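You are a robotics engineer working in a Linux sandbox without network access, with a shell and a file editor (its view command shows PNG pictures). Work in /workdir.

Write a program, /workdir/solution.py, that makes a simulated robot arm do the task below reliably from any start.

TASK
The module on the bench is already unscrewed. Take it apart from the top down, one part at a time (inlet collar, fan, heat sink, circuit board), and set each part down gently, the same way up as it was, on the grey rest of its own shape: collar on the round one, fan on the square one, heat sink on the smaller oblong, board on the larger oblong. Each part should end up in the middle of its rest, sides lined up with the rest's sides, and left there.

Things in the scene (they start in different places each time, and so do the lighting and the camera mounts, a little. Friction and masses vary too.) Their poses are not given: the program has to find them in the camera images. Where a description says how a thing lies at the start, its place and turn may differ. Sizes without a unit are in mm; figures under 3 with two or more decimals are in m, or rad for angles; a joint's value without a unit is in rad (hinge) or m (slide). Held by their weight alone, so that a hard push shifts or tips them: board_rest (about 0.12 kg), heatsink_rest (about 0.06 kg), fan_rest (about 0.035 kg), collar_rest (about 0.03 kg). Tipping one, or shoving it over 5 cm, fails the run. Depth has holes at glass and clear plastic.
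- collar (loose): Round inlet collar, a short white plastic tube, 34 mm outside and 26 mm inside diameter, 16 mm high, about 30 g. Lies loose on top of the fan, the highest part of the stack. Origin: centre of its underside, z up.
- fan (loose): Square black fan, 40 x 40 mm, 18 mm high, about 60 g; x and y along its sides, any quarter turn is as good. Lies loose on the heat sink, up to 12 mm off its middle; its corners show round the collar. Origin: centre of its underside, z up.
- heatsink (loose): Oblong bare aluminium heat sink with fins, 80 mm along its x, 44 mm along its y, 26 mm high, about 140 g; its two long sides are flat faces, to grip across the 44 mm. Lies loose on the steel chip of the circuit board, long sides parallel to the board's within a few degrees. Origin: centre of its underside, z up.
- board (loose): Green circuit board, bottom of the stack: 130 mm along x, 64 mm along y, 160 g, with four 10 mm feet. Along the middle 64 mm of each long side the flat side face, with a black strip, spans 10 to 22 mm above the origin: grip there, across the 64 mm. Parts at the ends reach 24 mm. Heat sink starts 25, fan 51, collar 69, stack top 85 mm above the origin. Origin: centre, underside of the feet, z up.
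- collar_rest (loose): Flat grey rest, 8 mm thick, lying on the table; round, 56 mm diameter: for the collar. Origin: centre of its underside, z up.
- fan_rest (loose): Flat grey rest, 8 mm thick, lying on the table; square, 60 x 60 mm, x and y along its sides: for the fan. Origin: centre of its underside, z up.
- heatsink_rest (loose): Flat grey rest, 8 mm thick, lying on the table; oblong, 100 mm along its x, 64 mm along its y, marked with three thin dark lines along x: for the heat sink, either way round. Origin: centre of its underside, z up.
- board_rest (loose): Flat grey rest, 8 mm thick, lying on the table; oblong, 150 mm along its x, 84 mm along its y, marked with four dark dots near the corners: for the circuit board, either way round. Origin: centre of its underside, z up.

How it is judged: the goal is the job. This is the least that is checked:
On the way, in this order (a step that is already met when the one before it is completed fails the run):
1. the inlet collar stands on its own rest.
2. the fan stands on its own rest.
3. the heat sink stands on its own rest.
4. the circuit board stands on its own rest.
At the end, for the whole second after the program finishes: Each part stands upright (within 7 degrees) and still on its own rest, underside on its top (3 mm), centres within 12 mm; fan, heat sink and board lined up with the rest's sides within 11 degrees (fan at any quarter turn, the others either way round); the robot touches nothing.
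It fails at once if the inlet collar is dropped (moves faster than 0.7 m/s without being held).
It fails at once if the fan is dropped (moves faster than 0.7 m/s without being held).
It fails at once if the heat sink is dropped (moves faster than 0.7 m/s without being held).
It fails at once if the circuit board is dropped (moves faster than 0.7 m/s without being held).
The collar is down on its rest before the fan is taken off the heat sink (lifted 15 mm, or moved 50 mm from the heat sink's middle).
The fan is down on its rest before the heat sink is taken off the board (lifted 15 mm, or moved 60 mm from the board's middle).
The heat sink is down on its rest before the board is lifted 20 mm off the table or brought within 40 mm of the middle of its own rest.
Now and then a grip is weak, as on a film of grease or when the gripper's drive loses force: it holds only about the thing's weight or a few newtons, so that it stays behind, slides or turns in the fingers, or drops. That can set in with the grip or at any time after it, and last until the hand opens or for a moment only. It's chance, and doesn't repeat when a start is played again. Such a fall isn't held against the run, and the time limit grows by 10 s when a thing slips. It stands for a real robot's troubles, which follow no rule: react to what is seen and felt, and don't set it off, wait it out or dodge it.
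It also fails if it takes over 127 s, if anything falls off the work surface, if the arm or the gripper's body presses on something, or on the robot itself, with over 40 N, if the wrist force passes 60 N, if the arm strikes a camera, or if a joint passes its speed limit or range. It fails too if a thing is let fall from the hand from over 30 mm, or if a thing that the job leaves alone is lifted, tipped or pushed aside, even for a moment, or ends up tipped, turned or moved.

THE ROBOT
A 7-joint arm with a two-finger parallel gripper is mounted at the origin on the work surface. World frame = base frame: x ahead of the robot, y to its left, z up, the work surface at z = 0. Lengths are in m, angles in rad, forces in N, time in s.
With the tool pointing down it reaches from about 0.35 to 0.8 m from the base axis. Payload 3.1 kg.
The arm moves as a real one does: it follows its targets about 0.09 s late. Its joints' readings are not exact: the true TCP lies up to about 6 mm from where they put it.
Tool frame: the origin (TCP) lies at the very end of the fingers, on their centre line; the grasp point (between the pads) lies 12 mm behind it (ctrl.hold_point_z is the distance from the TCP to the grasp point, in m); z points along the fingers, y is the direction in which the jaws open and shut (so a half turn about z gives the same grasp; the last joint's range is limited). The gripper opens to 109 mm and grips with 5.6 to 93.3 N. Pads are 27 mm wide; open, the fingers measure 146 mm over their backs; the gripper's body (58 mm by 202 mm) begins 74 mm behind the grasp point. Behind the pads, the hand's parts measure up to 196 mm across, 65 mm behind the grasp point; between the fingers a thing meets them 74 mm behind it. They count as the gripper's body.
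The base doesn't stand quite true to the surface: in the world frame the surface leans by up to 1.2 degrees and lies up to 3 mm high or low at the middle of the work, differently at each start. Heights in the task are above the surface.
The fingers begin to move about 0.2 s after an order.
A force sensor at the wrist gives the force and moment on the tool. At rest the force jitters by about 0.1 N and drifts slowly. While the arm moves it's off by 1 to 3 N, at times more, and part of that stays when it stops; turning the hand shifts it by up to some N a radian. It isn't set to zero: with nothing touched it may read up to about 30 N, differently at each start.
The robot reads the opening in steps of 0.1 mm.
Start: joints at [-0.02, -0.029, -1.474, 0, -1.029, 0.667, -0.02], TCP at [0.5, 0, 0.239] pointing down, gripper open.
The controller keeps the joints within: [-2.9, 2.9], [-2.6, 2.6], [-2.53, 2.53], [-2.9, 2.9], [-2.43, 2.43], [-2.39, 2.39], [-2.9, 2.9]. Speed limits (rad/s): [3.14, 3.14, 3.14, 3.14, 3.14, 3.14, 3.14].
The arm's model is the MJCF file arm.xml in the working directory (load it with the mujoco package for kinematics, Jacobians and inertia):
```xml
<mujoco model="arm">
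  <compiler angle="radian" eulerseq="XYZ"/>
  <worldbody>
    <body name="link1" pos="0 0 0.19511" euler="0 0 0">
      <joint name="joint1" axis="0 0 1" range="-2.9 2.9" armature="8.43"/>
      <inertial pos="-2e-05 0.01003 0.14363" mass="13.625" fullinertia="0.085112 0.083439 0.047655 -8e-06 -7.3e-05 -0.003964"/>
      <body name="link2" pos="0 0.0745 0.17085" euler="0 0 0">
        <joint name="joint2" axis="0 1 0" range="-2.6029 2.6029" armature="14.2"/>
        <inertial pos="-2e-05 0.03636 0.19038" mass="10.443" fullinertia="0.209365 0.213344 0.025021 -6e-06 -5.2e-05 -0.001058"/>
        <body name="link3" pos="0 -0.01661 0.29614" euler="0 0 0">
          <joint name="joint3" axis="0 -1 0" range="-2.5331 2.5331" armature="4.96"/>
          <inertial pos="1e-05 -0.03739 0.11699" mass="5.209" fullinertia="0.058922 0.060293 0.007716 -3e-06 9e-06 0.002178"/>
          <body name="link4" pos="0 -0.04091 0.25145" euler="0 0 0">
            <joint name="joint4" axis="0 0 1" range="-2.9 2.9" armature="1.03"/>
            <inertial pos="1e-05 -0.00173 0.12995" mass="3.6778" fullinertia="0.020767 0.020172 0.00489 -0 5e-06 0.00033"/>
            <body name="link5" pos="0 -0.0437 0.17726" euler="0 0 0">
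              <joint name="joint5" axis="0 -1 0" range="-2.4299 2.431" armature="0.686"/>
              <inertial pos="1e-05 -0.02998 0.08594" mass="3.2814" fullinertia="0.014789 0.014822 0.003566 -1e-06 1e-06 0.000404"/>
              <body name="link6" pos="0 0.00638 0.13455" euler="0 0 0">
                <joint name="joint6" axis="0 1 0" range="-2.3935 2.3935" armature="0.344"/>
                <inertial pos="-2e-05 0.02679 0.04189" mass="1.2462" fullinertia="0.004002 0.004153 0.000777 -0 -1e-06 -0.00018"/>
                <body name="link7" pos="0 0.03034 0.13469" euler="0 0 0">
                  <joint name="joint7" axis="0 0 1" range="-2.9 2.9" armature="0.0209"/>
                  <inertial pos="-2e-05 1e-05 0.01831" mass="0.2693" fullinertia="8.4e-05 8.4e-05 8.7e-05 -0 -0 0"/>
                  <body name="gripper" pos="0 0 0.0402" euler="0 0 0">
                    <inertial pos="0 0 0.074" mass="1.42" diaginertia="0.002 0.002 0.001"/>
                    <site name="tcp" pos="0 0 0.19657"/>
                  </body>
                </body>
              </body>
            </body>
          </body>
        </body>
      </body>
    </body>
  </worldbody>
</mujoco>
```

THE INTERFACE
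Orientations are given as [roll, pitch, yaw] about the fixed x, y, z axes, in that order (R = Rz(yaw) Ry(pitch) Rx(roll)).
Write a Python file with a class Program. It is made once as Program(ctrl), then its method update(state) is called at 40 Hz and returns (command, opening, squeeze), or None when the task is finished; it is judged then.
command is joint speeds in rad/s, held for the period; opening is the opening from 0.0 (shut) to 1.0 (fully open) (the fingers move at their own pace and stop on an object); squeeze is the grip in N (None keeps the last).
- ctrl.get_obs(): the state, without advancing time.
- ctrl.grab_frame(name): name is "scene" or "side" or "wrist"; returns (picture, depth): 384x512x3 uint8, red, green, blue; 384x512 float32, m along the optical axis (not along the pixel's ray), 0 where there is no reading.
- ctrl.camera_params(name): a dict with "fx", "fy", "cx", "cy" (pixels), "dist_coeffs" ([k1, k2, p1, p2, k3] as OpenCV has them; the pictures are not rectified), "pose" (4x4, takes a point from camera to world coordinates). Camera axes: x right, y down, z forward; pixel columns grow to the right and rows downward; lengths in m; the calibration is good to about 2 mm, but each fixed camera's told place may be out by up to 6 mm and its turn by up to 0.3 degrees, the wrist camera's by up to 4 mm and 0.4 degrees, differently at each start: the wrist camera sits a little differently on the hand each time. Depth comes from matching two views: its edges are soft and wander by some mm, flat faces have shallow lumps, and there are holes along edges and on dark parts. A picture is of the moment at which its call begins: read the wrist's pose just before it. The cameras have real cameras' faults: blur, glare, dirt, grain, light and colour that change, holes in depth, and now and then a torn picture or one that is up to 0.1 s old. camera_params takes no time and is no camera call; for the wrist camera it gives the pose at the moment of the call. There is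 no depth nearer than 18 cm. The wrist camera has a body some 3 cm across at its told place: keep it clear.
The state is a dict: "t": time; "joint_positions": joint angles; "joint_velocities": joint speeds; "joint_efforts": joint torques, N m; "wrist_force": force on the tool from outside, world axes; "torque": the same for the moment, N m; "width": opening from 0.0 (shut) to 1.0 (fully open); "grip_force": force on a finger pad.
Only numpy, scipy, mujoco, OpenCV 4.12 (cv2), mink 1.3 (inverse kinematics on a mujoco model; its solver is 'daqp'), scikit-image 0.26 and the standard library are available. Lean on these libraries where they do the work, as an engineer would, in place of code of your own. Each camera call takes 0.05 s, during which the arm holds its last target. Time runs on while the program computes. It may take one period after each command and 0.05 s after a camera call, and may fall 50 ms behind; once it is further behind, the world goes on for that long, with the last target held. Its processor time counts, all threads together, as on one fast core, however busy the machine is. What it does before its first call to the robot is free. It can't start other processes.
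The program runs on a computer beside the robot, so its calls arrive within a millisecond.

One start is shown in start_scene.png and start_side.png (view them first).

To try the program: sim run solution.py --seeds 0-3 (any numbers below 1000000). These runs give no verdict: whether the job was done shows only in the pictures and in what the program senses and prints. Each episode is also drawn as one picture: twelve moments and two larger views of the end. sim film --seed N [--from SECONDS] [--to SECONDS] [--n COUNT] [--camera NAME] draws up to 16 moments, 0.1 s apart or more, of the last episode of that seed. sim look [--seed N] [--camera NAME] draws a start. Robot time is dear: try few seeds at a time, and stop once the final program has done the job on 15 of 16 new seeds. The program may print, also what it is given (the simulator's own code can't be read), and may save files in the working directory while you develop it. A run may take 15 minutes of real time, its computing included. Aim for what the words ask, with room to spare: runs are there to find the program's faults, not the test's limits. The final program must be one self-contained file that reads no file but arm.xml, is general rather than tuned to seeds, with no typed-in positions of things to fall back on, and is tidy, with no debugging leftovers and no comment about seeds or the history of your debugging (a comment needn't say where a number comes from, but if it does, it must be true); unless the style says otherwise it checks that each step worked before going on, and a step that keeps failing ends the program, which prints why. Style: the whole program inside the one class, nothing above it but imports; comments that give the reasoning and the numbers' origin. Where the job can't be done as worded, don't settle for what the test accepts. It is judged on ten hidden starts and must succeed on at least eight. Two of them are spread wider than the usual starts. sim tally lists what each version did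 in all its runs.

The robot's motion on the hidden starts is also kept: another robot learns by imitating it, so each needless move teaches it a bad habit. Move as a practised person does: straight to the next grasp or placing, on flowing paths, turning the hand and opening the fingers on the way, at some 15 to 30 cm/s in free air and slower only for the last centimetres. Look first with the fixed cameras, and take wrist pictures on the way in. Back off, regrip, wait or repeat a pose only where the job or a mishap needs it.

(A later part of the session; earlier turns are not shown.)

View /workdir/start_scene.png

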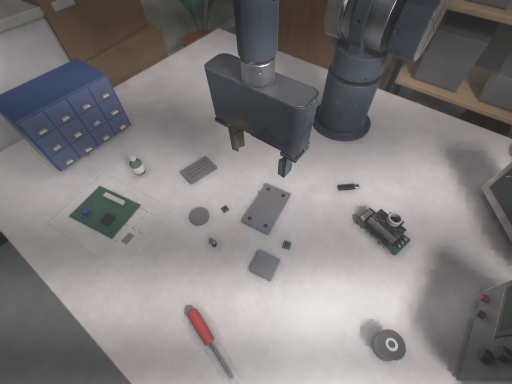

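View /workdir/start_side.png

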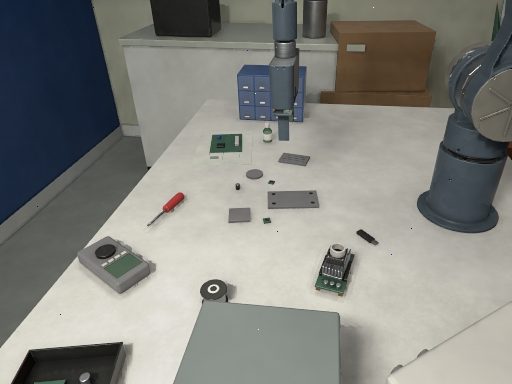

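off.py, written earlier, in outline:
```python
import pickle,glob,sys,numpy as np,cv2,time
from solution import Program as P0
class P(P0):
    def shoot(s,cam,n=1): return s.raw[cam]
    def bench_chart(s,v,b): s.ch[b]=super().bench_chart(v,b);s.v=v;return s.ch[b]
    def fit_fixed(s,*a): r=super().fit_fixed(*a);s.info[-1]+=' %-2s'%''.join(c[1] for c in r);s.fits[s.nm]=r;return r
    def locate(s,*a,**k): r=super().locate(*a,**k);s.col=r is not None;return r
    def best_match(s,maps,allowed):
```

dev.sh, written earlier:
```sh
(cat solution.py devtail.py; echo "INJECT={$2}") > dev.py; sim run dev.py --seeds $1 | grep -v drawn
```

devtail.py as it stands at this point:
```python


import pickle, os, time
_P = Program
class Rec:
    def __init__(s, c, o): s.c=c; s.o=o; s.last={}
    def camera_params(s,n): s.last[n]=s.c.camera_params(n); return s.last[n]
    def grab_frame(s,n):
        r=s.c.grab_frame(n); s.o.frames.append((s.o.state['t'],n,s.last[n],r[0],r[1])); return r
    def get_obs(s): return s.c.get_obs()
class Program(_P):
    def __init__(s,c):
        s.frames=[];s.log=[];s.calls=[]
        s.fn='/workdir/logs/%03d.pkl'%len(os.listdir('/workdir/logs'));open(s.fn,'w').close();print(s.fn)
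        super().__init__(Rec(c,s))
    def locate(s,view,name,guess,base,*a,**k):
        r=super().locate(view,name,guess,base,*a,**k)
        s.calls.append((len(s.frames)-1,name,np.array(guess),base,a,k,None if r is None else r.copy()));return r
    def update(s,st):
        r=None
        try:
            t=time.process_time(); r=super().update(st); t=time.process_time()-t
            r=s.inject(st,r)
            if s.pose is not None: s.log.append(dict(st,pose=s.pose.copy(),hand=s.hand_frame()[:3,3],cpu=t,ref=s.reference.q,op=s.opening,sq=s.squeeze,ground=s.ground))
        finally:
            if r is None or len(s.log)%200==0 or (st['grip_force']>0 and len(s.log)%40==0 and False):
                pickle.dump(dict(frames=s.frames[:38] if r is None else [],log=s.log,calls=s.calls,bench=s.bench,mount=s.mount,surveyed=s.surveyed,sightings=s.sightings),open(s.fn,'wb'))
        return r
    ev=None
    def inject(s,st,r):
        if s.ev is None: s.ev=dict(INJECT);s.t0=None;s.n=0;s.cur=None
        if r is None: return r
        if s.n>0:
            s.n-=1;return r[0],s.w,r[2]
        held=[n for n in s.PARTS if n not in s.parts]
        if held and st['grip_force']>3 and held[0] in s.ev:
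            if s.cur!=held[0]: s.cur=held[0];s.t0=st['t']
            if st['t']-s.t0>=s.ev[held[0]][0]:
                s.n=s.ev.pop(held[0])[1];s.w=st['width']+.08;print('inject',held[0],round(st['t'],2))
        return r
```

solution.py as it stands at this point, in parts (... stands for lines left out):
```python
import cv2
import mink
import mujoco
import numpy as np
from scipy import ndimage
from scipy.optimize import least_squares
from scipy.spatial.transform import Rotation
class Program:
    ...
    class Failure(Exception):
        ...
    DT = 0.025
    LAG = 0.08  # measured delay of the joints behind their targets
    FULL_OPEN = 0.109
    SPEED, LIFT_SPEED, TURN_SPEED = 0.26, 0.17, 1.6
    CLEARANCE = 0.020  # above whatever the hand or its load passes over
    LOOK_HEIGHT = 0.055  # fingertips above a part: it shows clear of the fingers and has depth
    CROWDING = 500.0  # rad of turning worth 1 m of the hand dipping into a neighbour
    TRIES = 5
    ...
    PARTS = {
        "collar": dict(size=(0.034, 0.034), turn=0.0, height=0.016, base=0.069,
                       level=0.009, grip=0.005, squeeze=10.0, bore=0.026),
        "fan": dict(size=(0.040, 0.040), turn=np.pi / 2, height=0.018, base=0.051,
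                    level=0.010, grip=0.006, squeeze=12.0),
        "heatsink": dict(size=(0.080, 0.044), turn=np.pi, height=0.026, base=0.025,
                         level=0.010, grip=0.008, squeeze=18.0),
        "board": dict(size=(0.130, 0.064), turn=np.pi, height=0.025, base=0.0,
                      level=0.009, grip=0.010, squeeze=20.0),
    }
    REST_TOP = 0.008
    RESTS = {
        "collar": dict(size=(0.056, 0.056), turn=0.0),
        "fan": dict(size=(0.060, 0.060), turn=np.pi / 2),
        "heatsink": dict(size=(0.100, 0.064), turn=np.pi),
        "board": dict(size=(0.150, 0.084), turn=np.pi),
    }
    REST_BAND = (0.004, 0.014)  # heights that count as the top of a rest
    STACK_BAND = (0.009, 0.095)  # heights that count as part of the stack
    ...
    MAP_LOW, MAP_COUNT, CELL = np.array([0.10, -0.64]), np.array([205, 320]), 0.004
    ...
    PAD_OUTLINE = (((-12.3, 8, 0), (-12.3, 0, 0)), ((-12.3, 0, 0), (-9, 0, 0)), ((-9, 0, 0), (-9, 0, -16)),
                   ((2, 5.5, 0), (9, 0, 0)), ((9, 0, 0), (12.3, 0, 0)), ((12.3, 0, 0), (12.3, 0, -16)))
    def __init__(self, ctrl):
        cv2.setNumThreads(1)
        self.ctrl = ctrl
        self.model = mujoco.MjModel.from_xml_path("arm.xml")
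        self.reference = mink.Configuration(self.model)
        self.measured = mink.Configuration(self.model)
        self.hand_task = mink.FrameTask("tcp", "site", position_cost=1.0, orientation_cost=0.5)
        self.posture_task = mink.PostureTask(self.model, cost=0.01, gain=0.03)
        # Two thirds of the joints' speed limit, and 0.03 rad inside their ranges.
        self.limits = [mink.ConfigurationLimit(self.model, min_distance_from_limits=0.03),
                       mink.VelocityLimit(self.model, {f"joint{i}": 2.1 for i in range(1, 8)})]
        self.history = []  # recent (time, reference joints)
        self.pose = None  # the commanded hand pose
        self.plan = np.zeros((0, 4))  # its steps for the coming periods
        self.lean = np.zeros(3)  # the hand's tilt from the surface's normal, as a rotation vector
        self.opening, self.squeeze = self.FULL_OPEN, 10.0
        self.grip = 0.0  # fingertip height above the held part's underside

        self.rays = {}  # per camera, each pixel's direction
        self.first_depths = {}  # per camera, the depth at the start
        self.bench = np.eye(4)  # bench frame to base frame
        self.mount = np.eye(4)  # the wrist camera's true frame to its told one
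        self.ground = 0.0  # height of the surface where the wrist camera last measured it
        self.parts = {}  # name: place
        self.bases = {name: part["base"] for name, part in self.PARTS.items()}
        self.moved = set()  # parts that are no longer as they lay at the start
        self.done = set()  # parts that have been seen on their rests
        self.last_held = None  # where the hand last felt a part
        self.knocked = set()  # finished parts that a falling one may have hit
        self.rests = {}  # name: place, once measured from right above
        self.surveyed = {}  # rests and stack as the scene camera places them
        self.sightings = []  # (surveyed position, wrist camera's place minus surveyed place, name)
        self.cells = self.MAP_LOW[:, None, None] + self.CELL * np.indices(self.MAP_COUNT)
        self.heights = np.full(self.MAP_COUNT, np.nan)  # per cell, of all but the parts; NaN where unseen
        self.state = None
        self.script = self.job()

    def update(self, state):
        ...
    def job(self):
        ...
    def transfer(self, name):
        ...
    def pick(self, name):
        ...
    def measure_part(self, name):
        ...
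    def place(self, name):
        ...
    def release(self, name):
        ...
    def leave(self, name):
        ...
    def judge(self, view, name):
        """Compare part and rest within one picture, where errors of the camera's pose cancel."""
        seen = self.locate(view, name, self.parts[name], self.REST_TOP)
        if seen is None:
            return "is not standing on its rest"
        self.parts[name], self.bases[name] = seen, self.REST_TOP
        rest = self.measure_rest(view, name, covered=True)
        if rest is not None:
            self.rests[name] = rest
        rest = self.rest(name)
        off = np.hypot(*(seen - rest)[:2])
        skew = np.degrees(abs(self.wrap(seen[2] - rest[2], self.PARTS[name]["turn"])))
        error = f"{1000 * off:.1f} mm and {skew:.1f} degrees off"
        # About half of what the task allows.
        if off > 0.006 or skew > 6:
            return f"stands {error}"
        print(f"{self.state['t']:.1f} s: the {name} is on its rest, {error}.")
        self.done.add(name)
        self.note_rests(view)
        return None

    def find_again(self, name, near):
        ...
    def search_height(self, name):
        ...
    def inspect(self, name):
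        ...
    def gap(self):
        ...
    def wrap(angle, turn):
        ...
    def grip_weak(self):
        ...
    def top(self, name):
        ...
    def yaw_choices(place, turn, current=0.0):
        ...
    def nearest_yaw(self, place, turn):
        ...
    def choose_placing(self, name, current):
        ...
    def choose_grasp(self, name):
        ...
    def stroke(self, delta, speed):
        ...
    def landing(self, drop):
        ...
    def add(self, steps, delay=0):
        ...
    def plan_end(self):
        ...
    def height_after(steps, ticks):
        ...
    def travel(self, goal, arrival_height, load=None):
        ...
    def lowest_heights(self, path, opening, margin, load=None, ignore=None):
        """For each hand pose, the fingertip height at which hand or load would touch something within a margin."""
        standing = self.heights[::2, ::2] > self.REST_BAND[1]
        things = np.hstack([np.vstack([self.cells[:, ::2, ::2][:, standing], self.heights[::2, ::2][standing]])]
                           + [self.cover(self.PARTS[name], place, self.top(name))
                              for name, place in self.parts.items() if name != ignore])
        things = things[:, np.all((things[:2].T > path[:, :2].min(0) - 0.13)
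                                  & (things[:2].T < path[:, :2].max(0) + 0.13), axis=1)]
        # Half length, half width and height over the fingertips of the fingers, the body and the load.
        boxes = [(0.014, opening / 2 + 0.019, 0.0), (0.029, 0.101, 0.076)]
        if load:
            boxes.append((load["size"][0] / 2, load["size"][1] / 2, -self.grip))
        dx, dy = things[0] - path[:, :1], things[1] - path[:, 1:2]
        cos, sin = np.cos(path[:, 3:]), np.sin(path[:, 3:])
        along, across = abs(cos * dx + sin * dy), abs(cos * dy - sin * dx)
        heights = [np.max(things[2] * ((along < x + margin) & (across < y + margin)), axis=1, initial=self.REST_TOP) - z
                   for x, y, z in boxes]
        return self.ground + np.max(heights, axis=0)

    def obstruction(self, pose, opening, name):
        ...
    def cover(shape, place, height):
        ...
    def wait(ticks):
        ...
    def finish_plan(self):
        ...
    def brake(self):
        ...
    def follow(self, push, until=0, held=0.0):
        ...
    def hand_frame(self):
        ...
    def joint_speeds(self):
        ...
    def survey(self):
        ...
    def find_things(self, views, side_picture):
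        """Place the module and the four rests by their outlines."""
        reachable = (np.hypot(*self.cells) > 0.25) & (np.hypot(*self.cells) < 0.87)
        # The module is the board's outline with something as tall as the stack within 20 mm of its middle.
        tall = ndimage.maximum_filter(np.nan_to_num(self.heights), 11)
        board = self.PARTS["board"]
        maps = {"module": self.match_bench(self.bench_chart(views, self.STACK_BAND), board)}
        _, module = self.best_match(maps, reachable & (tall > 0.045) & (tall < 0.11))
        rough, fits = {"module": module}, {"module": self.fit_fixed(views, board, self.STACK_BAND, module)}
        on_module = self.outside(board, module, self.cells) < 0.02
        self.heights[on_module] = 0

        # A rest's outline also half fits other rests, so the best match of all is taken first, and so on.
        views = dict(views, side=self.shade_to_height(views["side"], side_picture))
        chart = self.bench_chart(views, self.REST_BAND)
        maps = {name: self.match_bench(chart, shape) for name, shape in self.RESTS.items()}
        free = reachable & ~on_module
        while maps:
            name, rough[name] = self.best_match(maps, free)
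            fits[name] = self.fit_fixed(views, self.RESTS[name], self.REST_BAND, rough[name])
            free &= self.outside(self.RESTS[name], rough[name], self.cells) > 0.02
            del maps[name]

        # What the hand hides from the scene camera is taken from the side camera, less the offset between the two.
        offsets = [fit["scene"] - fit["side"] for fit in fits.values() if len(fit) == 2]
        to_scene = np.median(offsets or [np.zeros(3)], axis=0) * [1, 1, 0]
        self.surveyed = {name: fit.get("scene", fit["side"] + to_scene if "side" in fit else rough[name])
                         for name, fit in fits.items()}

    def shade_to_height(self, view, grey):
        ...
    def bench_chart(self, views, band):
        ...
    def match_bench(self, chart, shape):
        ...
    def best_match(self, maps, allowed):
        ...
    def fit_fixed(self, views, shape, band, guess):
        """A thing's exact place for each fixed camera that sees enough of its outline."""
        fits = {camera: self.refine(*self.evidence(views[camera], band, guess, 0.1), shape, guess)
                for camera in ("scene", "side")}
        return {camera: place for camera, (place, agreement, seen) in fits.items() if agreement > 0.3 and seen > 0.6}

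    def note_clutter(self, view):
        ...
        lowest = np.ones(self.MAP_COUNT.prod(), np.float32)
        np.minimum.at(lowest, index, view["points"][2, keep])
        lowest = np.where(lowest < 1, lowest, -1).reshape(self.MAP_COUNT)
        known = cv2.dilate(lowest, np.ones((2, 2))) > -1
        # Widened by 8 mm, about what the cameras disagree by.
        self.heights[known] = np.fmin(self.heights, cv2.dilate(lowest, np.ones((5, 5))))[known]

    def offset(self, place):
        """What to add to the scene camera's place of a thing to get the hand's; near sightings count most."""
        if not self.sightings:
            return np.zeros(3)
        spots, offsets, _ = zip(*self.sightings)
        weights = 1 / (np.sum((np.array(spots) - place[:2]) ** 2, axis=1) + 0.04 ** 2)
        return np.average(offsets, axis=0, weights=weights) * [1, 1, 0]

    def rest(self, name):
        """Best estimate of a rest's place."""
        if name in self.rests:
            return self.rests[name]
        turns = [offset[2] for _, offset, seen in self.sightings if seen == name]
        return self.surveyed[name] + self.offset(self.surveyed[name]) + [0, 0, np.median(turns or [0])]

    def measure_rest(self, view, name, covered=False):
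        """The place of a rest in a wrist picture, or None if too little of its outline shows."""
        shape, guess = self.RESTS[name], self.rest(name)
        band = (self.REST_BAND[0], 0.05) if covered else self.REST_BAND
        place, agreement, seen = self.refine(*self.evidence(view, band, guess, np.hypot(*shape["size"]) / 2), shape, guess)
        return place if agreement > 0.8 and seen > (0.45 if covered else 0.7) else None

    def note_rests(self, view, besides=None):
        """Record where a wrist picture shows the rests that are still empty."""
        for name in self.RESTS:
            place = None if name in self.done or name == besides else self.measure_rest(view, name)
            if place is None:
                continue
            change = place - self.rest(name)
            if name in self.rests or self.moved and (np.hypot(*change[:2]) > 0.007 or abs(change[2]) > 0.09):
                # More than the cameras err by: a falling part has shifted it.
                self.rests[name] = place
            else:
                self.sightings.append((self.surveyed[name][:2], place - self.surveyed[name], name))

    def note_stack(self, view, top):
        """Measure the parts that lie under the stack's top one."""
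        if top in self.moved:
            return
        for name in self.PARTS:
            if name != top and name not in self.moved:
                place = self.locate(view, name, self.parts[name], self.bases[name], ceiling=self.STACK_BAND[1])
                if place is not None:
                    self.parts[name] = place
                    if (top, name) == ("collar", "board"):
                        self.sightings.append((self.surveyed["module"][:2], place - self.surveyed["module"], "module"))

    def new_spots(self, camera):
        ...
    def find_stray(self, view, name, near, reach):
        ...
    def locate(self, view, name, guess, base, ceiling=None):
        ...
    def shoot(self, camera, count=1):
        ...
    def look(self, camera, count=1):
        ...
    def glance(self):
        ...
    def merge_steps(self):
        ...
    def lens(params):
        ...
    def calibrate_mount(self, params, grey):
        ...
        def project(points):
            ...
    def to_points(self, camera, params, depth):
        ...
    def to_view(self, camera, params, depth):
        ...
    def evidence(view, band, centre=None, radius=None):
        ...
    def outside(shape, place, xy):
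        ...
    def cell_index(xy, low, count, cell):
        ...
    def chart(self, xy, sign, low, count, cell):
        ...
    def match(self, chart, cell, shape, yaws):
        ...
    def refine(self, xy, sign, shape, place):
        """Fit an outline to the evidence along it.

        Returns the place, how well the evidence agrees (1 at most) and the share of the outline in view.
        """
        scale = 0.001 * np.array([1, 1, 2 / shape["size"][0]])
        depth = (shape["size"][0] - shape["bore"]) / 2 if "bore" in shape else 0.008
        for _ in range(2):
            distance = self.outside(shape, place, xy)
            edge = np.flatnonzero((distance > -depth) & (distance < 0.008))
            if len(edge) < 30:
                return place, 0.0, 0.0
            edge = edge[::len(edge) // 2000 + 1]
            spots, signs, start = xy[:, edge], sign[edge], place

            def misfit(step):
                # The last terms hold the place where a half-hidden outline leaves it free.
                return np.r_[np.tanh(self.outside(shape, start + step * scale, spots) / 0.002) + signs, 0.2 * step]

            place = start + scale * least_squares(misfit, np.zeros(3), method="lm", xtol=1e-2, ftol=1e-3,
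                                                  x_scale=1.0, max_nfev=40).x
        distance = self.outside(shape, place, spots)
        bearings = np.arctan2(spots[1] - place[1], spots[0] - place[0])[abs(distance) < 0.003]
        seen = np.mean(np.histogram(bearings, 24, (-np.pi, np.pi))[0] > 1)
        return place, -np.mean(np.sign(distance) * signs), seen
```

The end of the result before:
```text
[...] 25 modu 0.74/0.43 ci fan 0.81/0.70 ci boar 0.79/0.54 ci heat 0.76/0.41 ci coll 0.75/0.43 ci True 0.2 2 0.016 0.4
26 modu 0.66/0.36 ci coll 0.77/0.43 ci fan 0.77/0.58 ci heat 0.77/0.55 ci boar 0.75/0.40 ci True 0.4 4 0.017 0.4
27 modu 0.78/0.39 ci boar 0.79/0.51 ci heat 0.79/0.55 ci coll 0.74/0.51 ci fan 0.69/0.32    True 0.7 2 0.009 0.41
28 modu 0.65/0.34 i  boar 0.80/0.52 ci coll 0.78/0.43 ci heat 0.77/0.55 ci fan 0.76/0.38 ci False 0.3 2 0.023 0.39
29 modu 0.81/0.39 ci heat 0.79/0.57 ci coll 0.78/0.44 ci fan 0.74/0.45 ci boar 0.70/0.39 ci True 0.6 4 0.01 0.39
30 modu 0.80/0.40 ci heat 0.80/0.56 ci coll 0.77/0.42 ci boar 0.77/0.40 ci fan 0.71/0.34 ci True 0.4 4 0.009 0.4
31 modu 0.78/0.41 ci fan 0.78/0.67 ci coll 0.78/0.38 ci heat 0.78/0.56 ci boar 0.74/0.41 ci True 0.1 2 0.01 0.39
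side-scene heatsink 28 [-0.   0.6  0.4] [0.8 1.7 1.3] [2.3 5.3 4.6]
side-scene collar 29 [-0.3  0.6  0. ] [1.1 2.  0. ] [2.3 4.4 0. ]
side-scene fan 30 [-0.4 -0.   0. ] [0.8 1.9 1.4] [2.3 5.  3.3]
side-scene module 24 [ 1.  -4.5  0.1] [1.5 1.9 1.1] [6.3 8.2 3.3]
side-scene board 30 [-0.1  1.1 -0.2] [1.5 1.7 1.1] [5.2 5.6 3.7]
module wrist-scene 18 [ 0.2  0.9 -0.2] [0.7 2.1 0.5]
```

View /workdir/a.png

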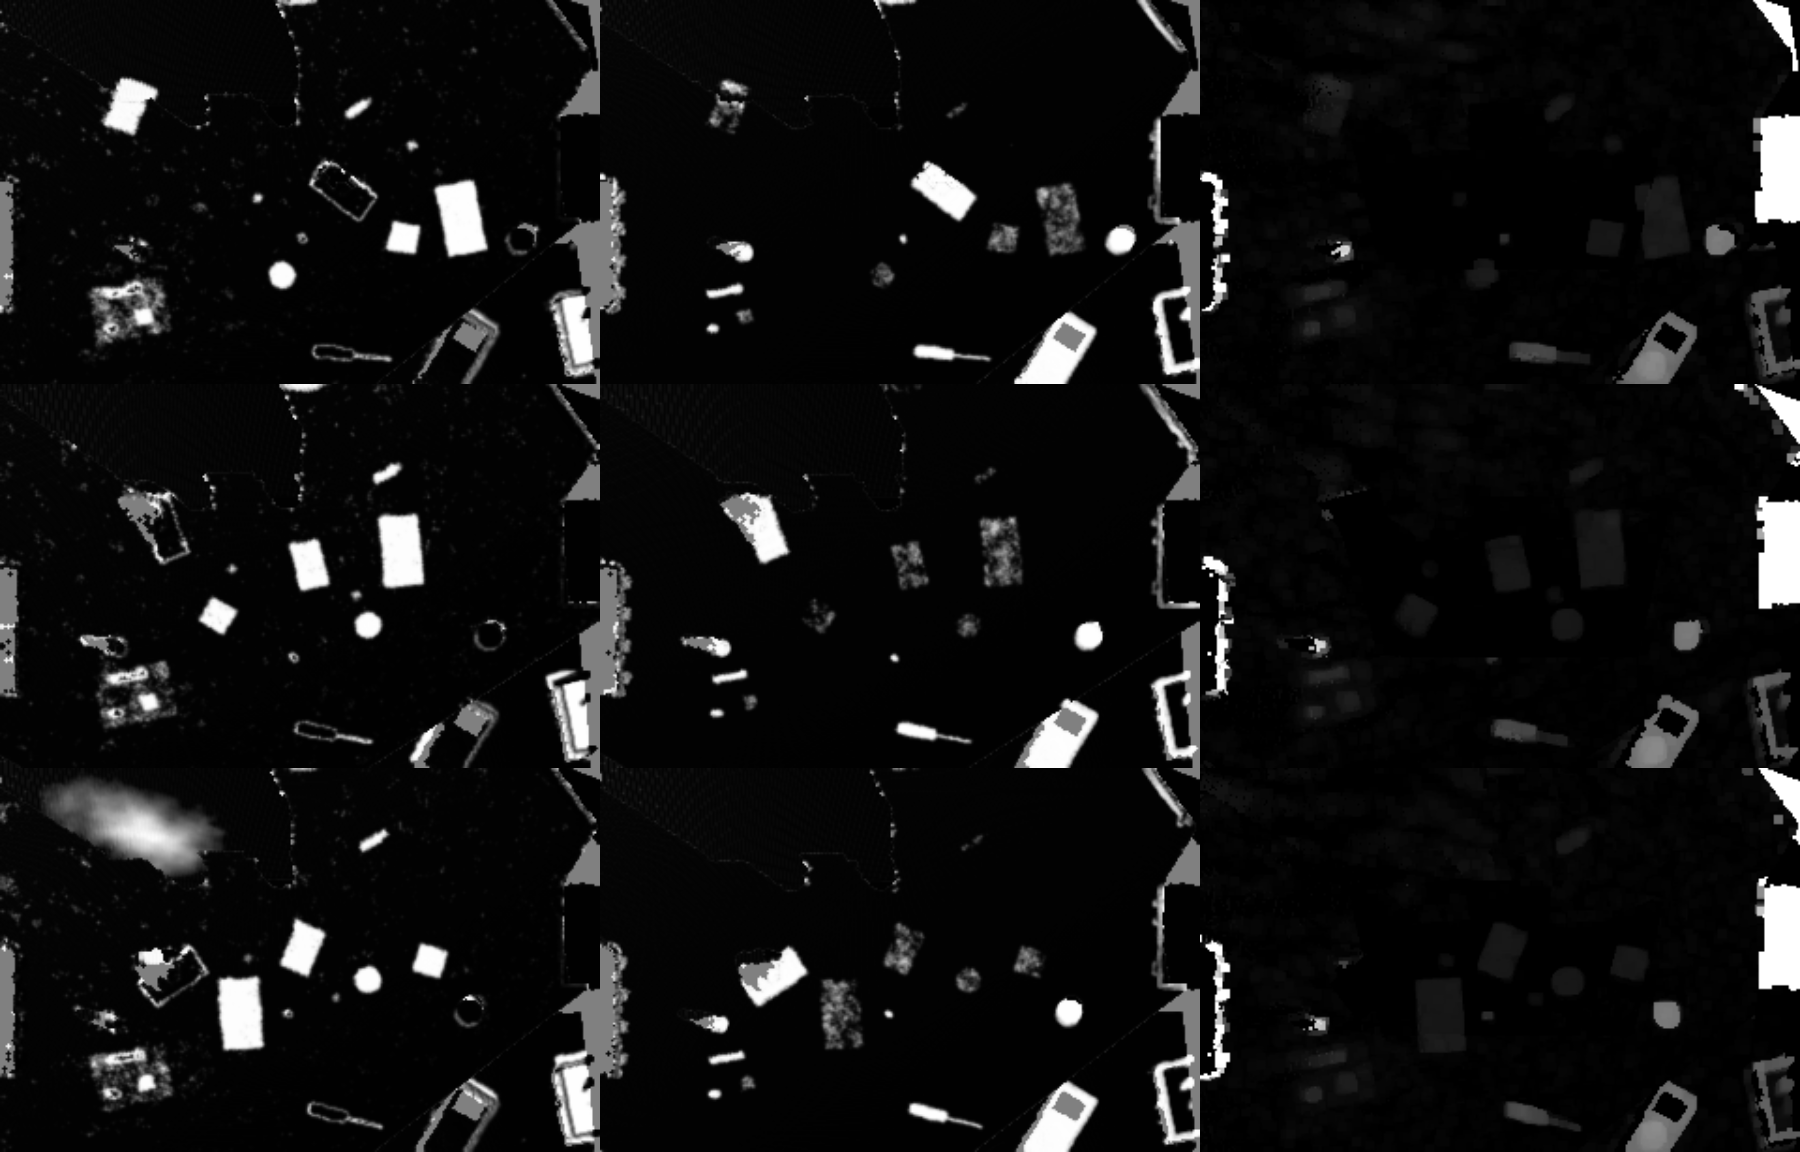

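```bash
cd /workdir; cat > ed.py <<'E'
s=open('solution.py').read()
def rep(a,b):
    global s
    assert s.count(a)==1,(s.count(a),a)
    s=s.replace(a,b)
def between(a,b,new):
    global s
    assert s.count(a)==1 and s.count(b)==1,(a,b)
    s=s[:s.index(a)]+new+s[s.index(b):]
between("    def offset(self","    def measure_rest(",'''    def offset(self, place):
        """What to add to the scene camera's place of a thing to get the hand's.

        Near landmarks count most, and the module less than the rests: its ragged outline fits less exactly.
        """
        if not self.offsets:
            return np.zeros(3)
        weights = [(0.2 if name == "module" else 1) / (np.sum((self.surveyed[name] - place)[:2] ** 2) + 0.1 ** 2)
                   for name in self.offsets]
        return np.average(list(self.offsets.values()), axis=0, weights=weights) * [1, 1, 0]

    def note_landmark(self, name, place):
        if name in self.landmarks:
            self.offsets.setdefault(name, place - self.surveyed[name])

    def rest(self, name):
        """Best estimate of a rest's place."""
        return self.rests.get(name, self.surveyed[name] + self.offset(self.surveyed[name]))

''')
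between("    def note_rests(","    def note_stack(",'''    def note_rests(self, view, besides=None):
        """Record where a wrist picture shows the empty rests. The latest counts: a falling part can shift one."""
        for name in self.RESTS:
            place = None if name in self.done or name == besides else self.measure_rest(view, name)
            if place is not None:
                self.rests[name] = place
                self.note_landmark(name, place)

''')
rep('''                    if (top, name) == ("collar", "board"):
                        self.sightings.append((self.surveyed["module"][:2], place - self.surveyed["module"], "module"))
''','''                    if name == "board":
                        self.note_landmark("module", place)
''')
rep('''            self.rests[name] = rest
        rest =''','''            self.rests[name] = rest
            self.note_landmark(name, rest)
        rest =''')
rep('''        self.rests = {}  # name: place, once measured from right above
        self.surveyed = {}  # rests and stack as the scene camera places them
        self.sightings = []  # (surveyed position, wrist camera's place minus surveyed place, name)
''','''        self.surveyed = {}  # name: place of the rests and the module, in the scene camera's terms
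        self.rests = {}  # name: place, once the wrist camera has seen it
        self.landmarks = set()  # those surveyed by the scene camera itself
        self.offsets = {}  # landmark: the wrist camera's place minus the surveyed one
''')
rep('''                         for name, fit in fits.items()}
''','''                         for name, fit in fits.items()}
        self.landmarks = {name for name, fit in fits.items() if "scene" in fit}
''')
rep("(-np.pi, np.pi))[0] > 1)","(-np.pi, np.pi))[0] > 0)")
rep('''        standing = self.heights[::2, ::2] > self.REST_BAND[1]
        things = np.hstack([np.vstack([self.cells[:, ::2, ::2][:, standing], self.heights[::2, ::2][standing]])]
                           + [self.cover(self.PARTS[name], place, self.top(name))
                              for name, place in self.parts.items() if name != ignore])
        things = things[:, np.all((things[:2].T > path[:, :2].min(0) - 0.13)
                                  & (things[:2].T < path[:, :2].max(0) + 0.13), axis=1)]
''','''        # The hand reaches 0.13 m from the fingertips at most, margin included.
        first, last = np.maximum((path[:, :2].min(0) - 0.13 - self.MAP_LOW) // self.CELL, 0).astype(int), \\
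            ((path[:, :2].max(0) + 0.13 - self.MAP_LOW) // self.CELL).astype(int) + 1
        window = np.s_[..., first[0]:last[0], first[1]:last[1]]
        standing = self.heights[window] > 0.012
        things = np.hstack([np.vstack([self.cells[window][:, standing], self.heights[window][standing]])]
                           + [self.cover(self.PARTS[name], place, self.top(name))
                              for name, place in self.parts.items() if name != ignore])
''')
rep('''        first, last = np.maximum((path[:, :2].min(0) - 0.13 - self.MAP_LOW) // self.CELL, 0).astype(int), \\
            ((path[:, :2].max(0) + 0.13 - self.MAP_LOW) // self.CELL).astype(int) + 1
''','''        first = np.maximum((path[:, :2].min(0) - 0.13 - self.MAP_LOW) // self.CELL, 0).astype(int)
        last = ((path[:, :2].max(0) + 0.13 - self.MAP_LOW) // self.CELL).astype(int) + 1
''')
rep("standing = self.heights[window] > 0.012","standing = self.heights[window] > self.REST_BAND[1]")
open('solution.py','w').write(s)
E
python ed.py; sed -i 's/p.sightings/p.offsets/g' off.py; sed -i 's/sightings=s.sightings/offsets=s.offsets/' devtail.py;  cat > t6.py <<'E'
from off import *
for n,f in enumerate(sorted(glob.glob('sv/*'))):
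    p=run(f);m=(abs(p.cells[0]-.57)<.06)&(abs(p.cells[1]+.40)<.07);h=np.nan_to_num(p.heights)*m
    q=P(None);[q.note_clutter(p.to_view(c,p.raw[c][0],p.raw[c][2])) for c in p.raw];tall=np.nan_to_num(q.heights)[np.hypot(*(p.cells-p.surveyed['module'][:2,None,None]))<.02].max()
    mx=[]
    for c in('scene','side'):
        v=p.to_view(c,p.raw[c][0],p.raw[c][2])['points'];k=(abs(v[0]-.57)<.06)&(abs(v[1]+.40)<.07);mx.append(round(float(v[2,k].max()),3))
    print(n,'bottle',h.max().round(3),mx,(h>.03).sum(),'tall',tall.round(3),{k:''.join(c[1] for c in v) for k,v in p.fits.items() if len(v)<2})
E
python t6.py
```

```text
0 bottle 0.074 [0.075, 0.065] 62 tall 0.081 {'board': 'c'}
1 bottle 0.07 [0.065, 0.035] 12 tall 0.083 {}
2 bottle 0.064 [0.075, 0.064] 40 tall 0.083 {}
3 bottle 0.017 [0.022, 0.033] 0 tall 0.082 {'module': 'i', 'board': 'c'}
4 bottle 0.033 [0.03, 0.035] 5 tall 0.08 {}
5 bottle 0.019 [0.021, 0.034] 0 tall 0.082 {}
6 bottle 0.074 [0.074, 0.064] 47 tall 0.083 {}
7 bottle 0.004 [0.005, 0.018] 0 tall 0.083 {}
8 bottle 0.071 [0.076, 0.071] 35 tall 0.081 {'heatsink': 'c'}
9 bottle 0.076 [0.076, 0.095] 17 tall 0.082 {}
10 bottle 0.075 [0.033, 0.079] 7 tall 0.087 {}
11 bottle 0.074 [0.075, 0.07] 56 tall 0.081 {}
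12 bottle 0.075 [0.073, 0.032] 16 tall 0.084 {'module': 'i', 'heatsink': 'c'}
13 bottle 0.064 [0.075, 0.036] 5 tall 0.08 {'collar': 'c'}
14 bottle 0.069 [0.029, 0.032] 6 tall 0.083 {}
15 bottle 0.074 [0.075, 0.065] 45 tall 0.082 {}
16 bottle 0.075 [0.075, 0.069] 58 tall 0.082 {}
17 bottle 0.067 [0.035, 0.033] 9 tall 0.081 {'heatsink': 'c'}
18 bottle 0.074 [0.075, 0.069] 29 tall 0.078 {'collar': 'c'}
19 bottle 0.003 [0.008, 0.014] 0 tall 0.081 {}
20 bottle 0.075 [0.075, 0.074] 63 tall 0.081 {'fan': 'c'}
21 bottle 0.028 [0.013, 0.02] 0 tall 0.084 {'heatsink': 'c'}
22 bottle 0.075 [0.075, 0.069] 26 tall 0.082 {}
23 bottle 0.074 [0.014, 0.069] 10 tall 0.083 {}
24 bottle 0.003 [0.003, 0.025] 0 tall 0.081 {}
25 bottle 0.076 [0.076, 0.071] 59 tall 0.082 {}
26 bottle 0.028 [0.015, 0.022] 0 tall 0.083 {}
27 bottle 0.025 [0.033, 0.019] 0 tall 0.081 {'fan': ''}
28 bottle 0.075 [0.076, 0.071] 59 tall 0.082 {'module': 'i'}
29 bottle 0.07 [0.076, 0.066] 23 tall 0.081 {}
30 bottle 0.075 [0.076, 0.069] 43 tall 0.082 {}
31 bottle 0.074 [0.064, 0.037] 10 tall 0.082 {}
```

```bash
cd /workdir; cat > t6.py <<'E'
from off import *
T=[]
for n,f in enumerate(sorted(glob.glob('sv/*'))):
    p=run(f);m=(abs(p.cells[0]-.6)<.16)&(abs(p.cells[1]+.42)<.13);h=np.nan_to_num(p.heights)*m
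    print(n,h.max().round(3),(h>.045).sum(),end=' | ')
    if n==27:
        for c in('scene','side'):
            g=p.surveyed['fan'];r=p.refine(*p.evidence(p.v[c],p.REST_BAND,g,.1),p.RESTS['fan'],g);print('\n',c,(r[0]-g)*[1000,1000,57],r[1:])
    T.append(cv2.resize(np.uint8(np.clip(np.nan_to_num(p.heights)[80:170,20:100]*3000,0,255)),None,fx=2.5,fy=2.5,interpolation=0))
cv2.imwrite('a.png',np.vstack([np.hstack(T[i:i+8]) for i in range(0,32,8)]))
E
python t6.py
```

View /workdir/a.png

```text
0 0.074 54 | 1 0.076 42 | 2 0.064 25 | 3 0.073 27 | 4 0.074 38 | 5 0.074 40 | 6 0.074 41 | 7 0.077 54 | 8 0.071 32 | 9 0.076 19 | 10 0.075 27 | 11 0.074 38 | 12 0.075 47 | 13 0.075 29 | 14 0.073 47 | 15 0.074 45 | 16 0.075 41 | 17 0.074 43 | 18 0.074 33 | 19 0.065 43 | 20 0.075 39 | 21 0.076 49 | 22 0.075 34 | 23 0.074 39 | 24 0.074 35 | 25 0.076 53 | 26 0.075 37 | 27 0.073 31 | 
 scene [-1.7 -1.9  4.7] (np.float64(0.8097460435080089), np.float64(0.5833333333333334))

 side [8.4 5.  5. ] (np.float64(0.2907970001977077), np.float64(1.0))
28 0.075 54 | 29 0.071 27 | 30 0.075 48 | 31 0.074 38 |
```

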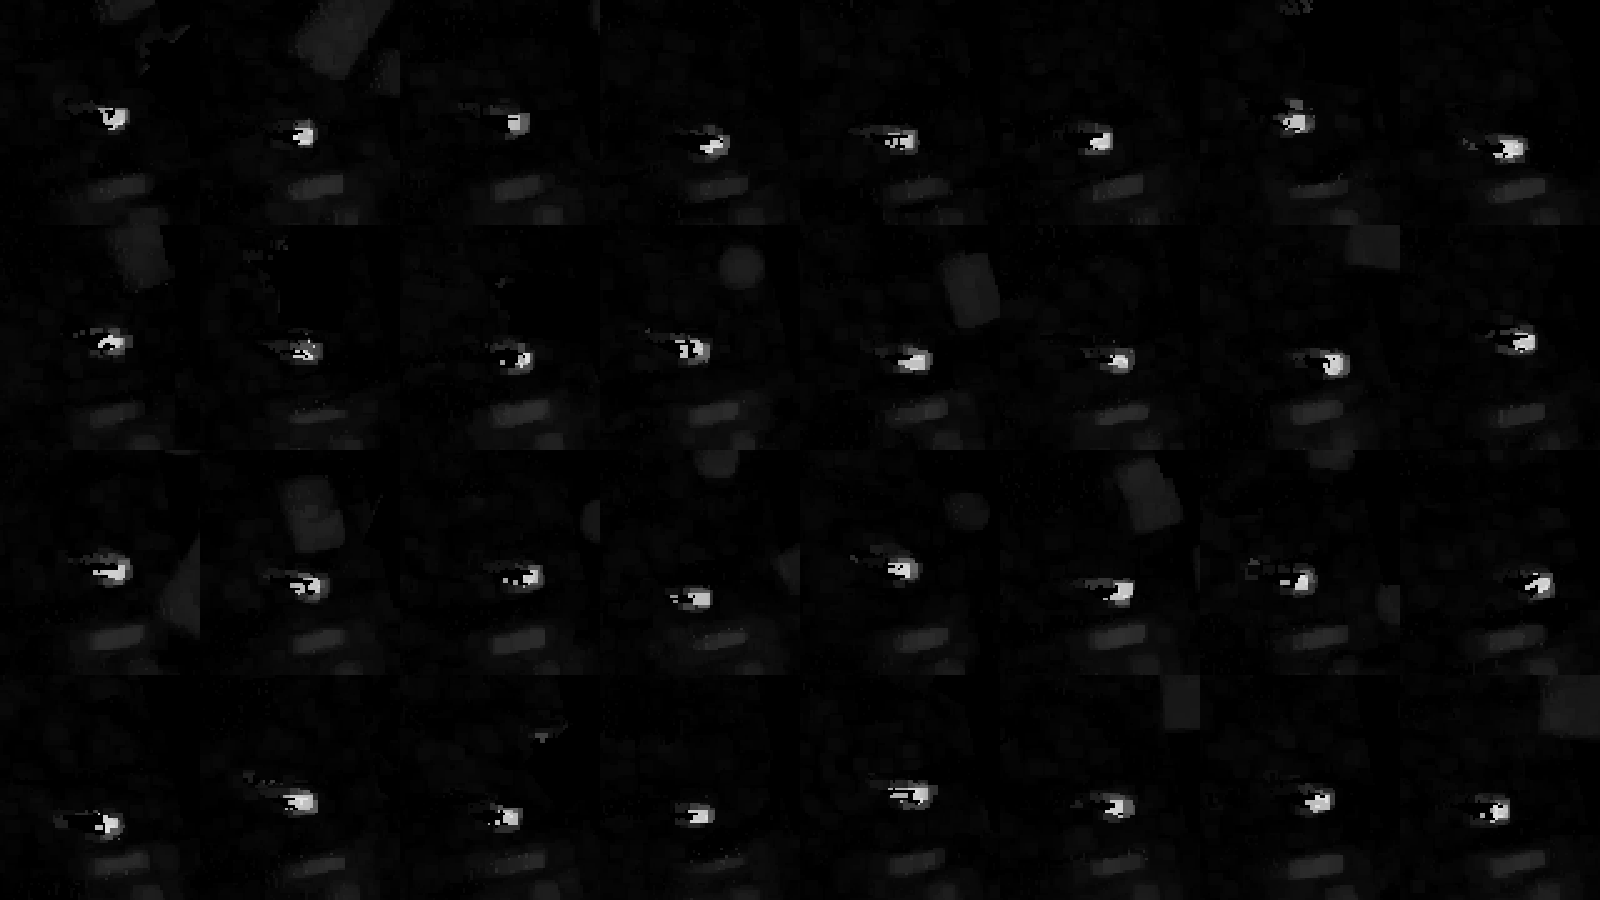

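```bash
cd /workdir; sed -i 's/if agreement > 0.3 and seen > 0.6}/if agreement > 0.2 and seen > 0.55}/' solution.py; ls logs | wc -l; sh dev.sh 129; sh dev.sh 108; sh dev.sh 121; sh dev.sh 131
```

```text
19
seed 129: ran (26.88 s, 0.41 s of it while the program computed)
  peaks (forces smoothed over 0.04 s; joint_speed as a share of its limit): {'wrist_N': 14.17, 'joint_speed': 0.59}
  printed:
    /workdir/logs/019.pkl
    6.0 s: the collar is on its rest, 2.1 mm and 0.0 degrees off.
    11.5 s: the fan is on its rest, 3.0 mm and 1.1 degrees off.
    18.3 s: the heatsink is on its rest, 0.6 mm and 2.0 degrees off.
    25.2 s: the board is on its rest, 2.7 mm and 0.2 degrees off.
    All four parts stand on their rests.
1 run
seed 108: ran (29.35 s, 0.4 s of it while the program computed)
  peaks (forces smoothed over 0.04 s; joint_speed as a share of its limit): {'wrist_N': 8.94, 'joint_speed': 0.63}
  printed:
    /workdir/logs/020.pkl
    7.1 s: the collar is on its rest, 2.8 mm and 0.0 degrees off.
    14.8 s: the fan is on its rest, 3.1 mm and 3.7 degrees off.
    21.8 s: the heatsink is on its rest, 0.7 mm and 0.4 degrees off.
    27.6 s: the board is on its rest, 4.0 mm and 0.1 degrees off.
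    All four parts stand on their rests.
1 run
seed 121: ran (29.12 s, 0.42 s of it while the program computed)
  peaks (forces smoothed over 0.04 s; joint_speed as a share of its limit): {'wrist_N': 6.79, 'joint_speed': 0.2}
  printed:
    /workdir/logs/021.pkl
    7.0 s: the collar is on its rest, 0.6 mm and 0.0 degrees off.
    13.0 s: the fan is on its rest, 1.0 mm and 0.2 degrees off.
    19.8 s: the heatsink is on its rest, 1.3 mm and 0.4 degrees off.
    27.4 s: the board is on its rest, 1.3 mm and 0.1 degrees off.
    All four parts stand on their rests.
1 run
seed 131: ran (36.06 s, 0.41 s of it while the program computed)
  peaks (forces smoothed over 0.04 s; joint_speed as a share of its limit): {'wrist_N': 7.94, 'joint_speed': 0.23}
  printed:
    /workdir/logs/022.pkl
    4.7 s: the collar was put back: the grip went weak.
    11.5 s: the collar is on its rest, 5.2 mm and 0.0 degrees off.
    15.4 s: the fan slipped out of the fingers.
    21.0 s: the fan is on its rest, 1.9 mm and 1.2 degrees off.
    27.2 s: the heatsink is on its rest, 1.1 mm and 0.2 degrees off.
    34.3 s: the board is on its rest, 1.6 mm and 0.1 degrees off.
    All four parts stand on their rests.
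1 run
```

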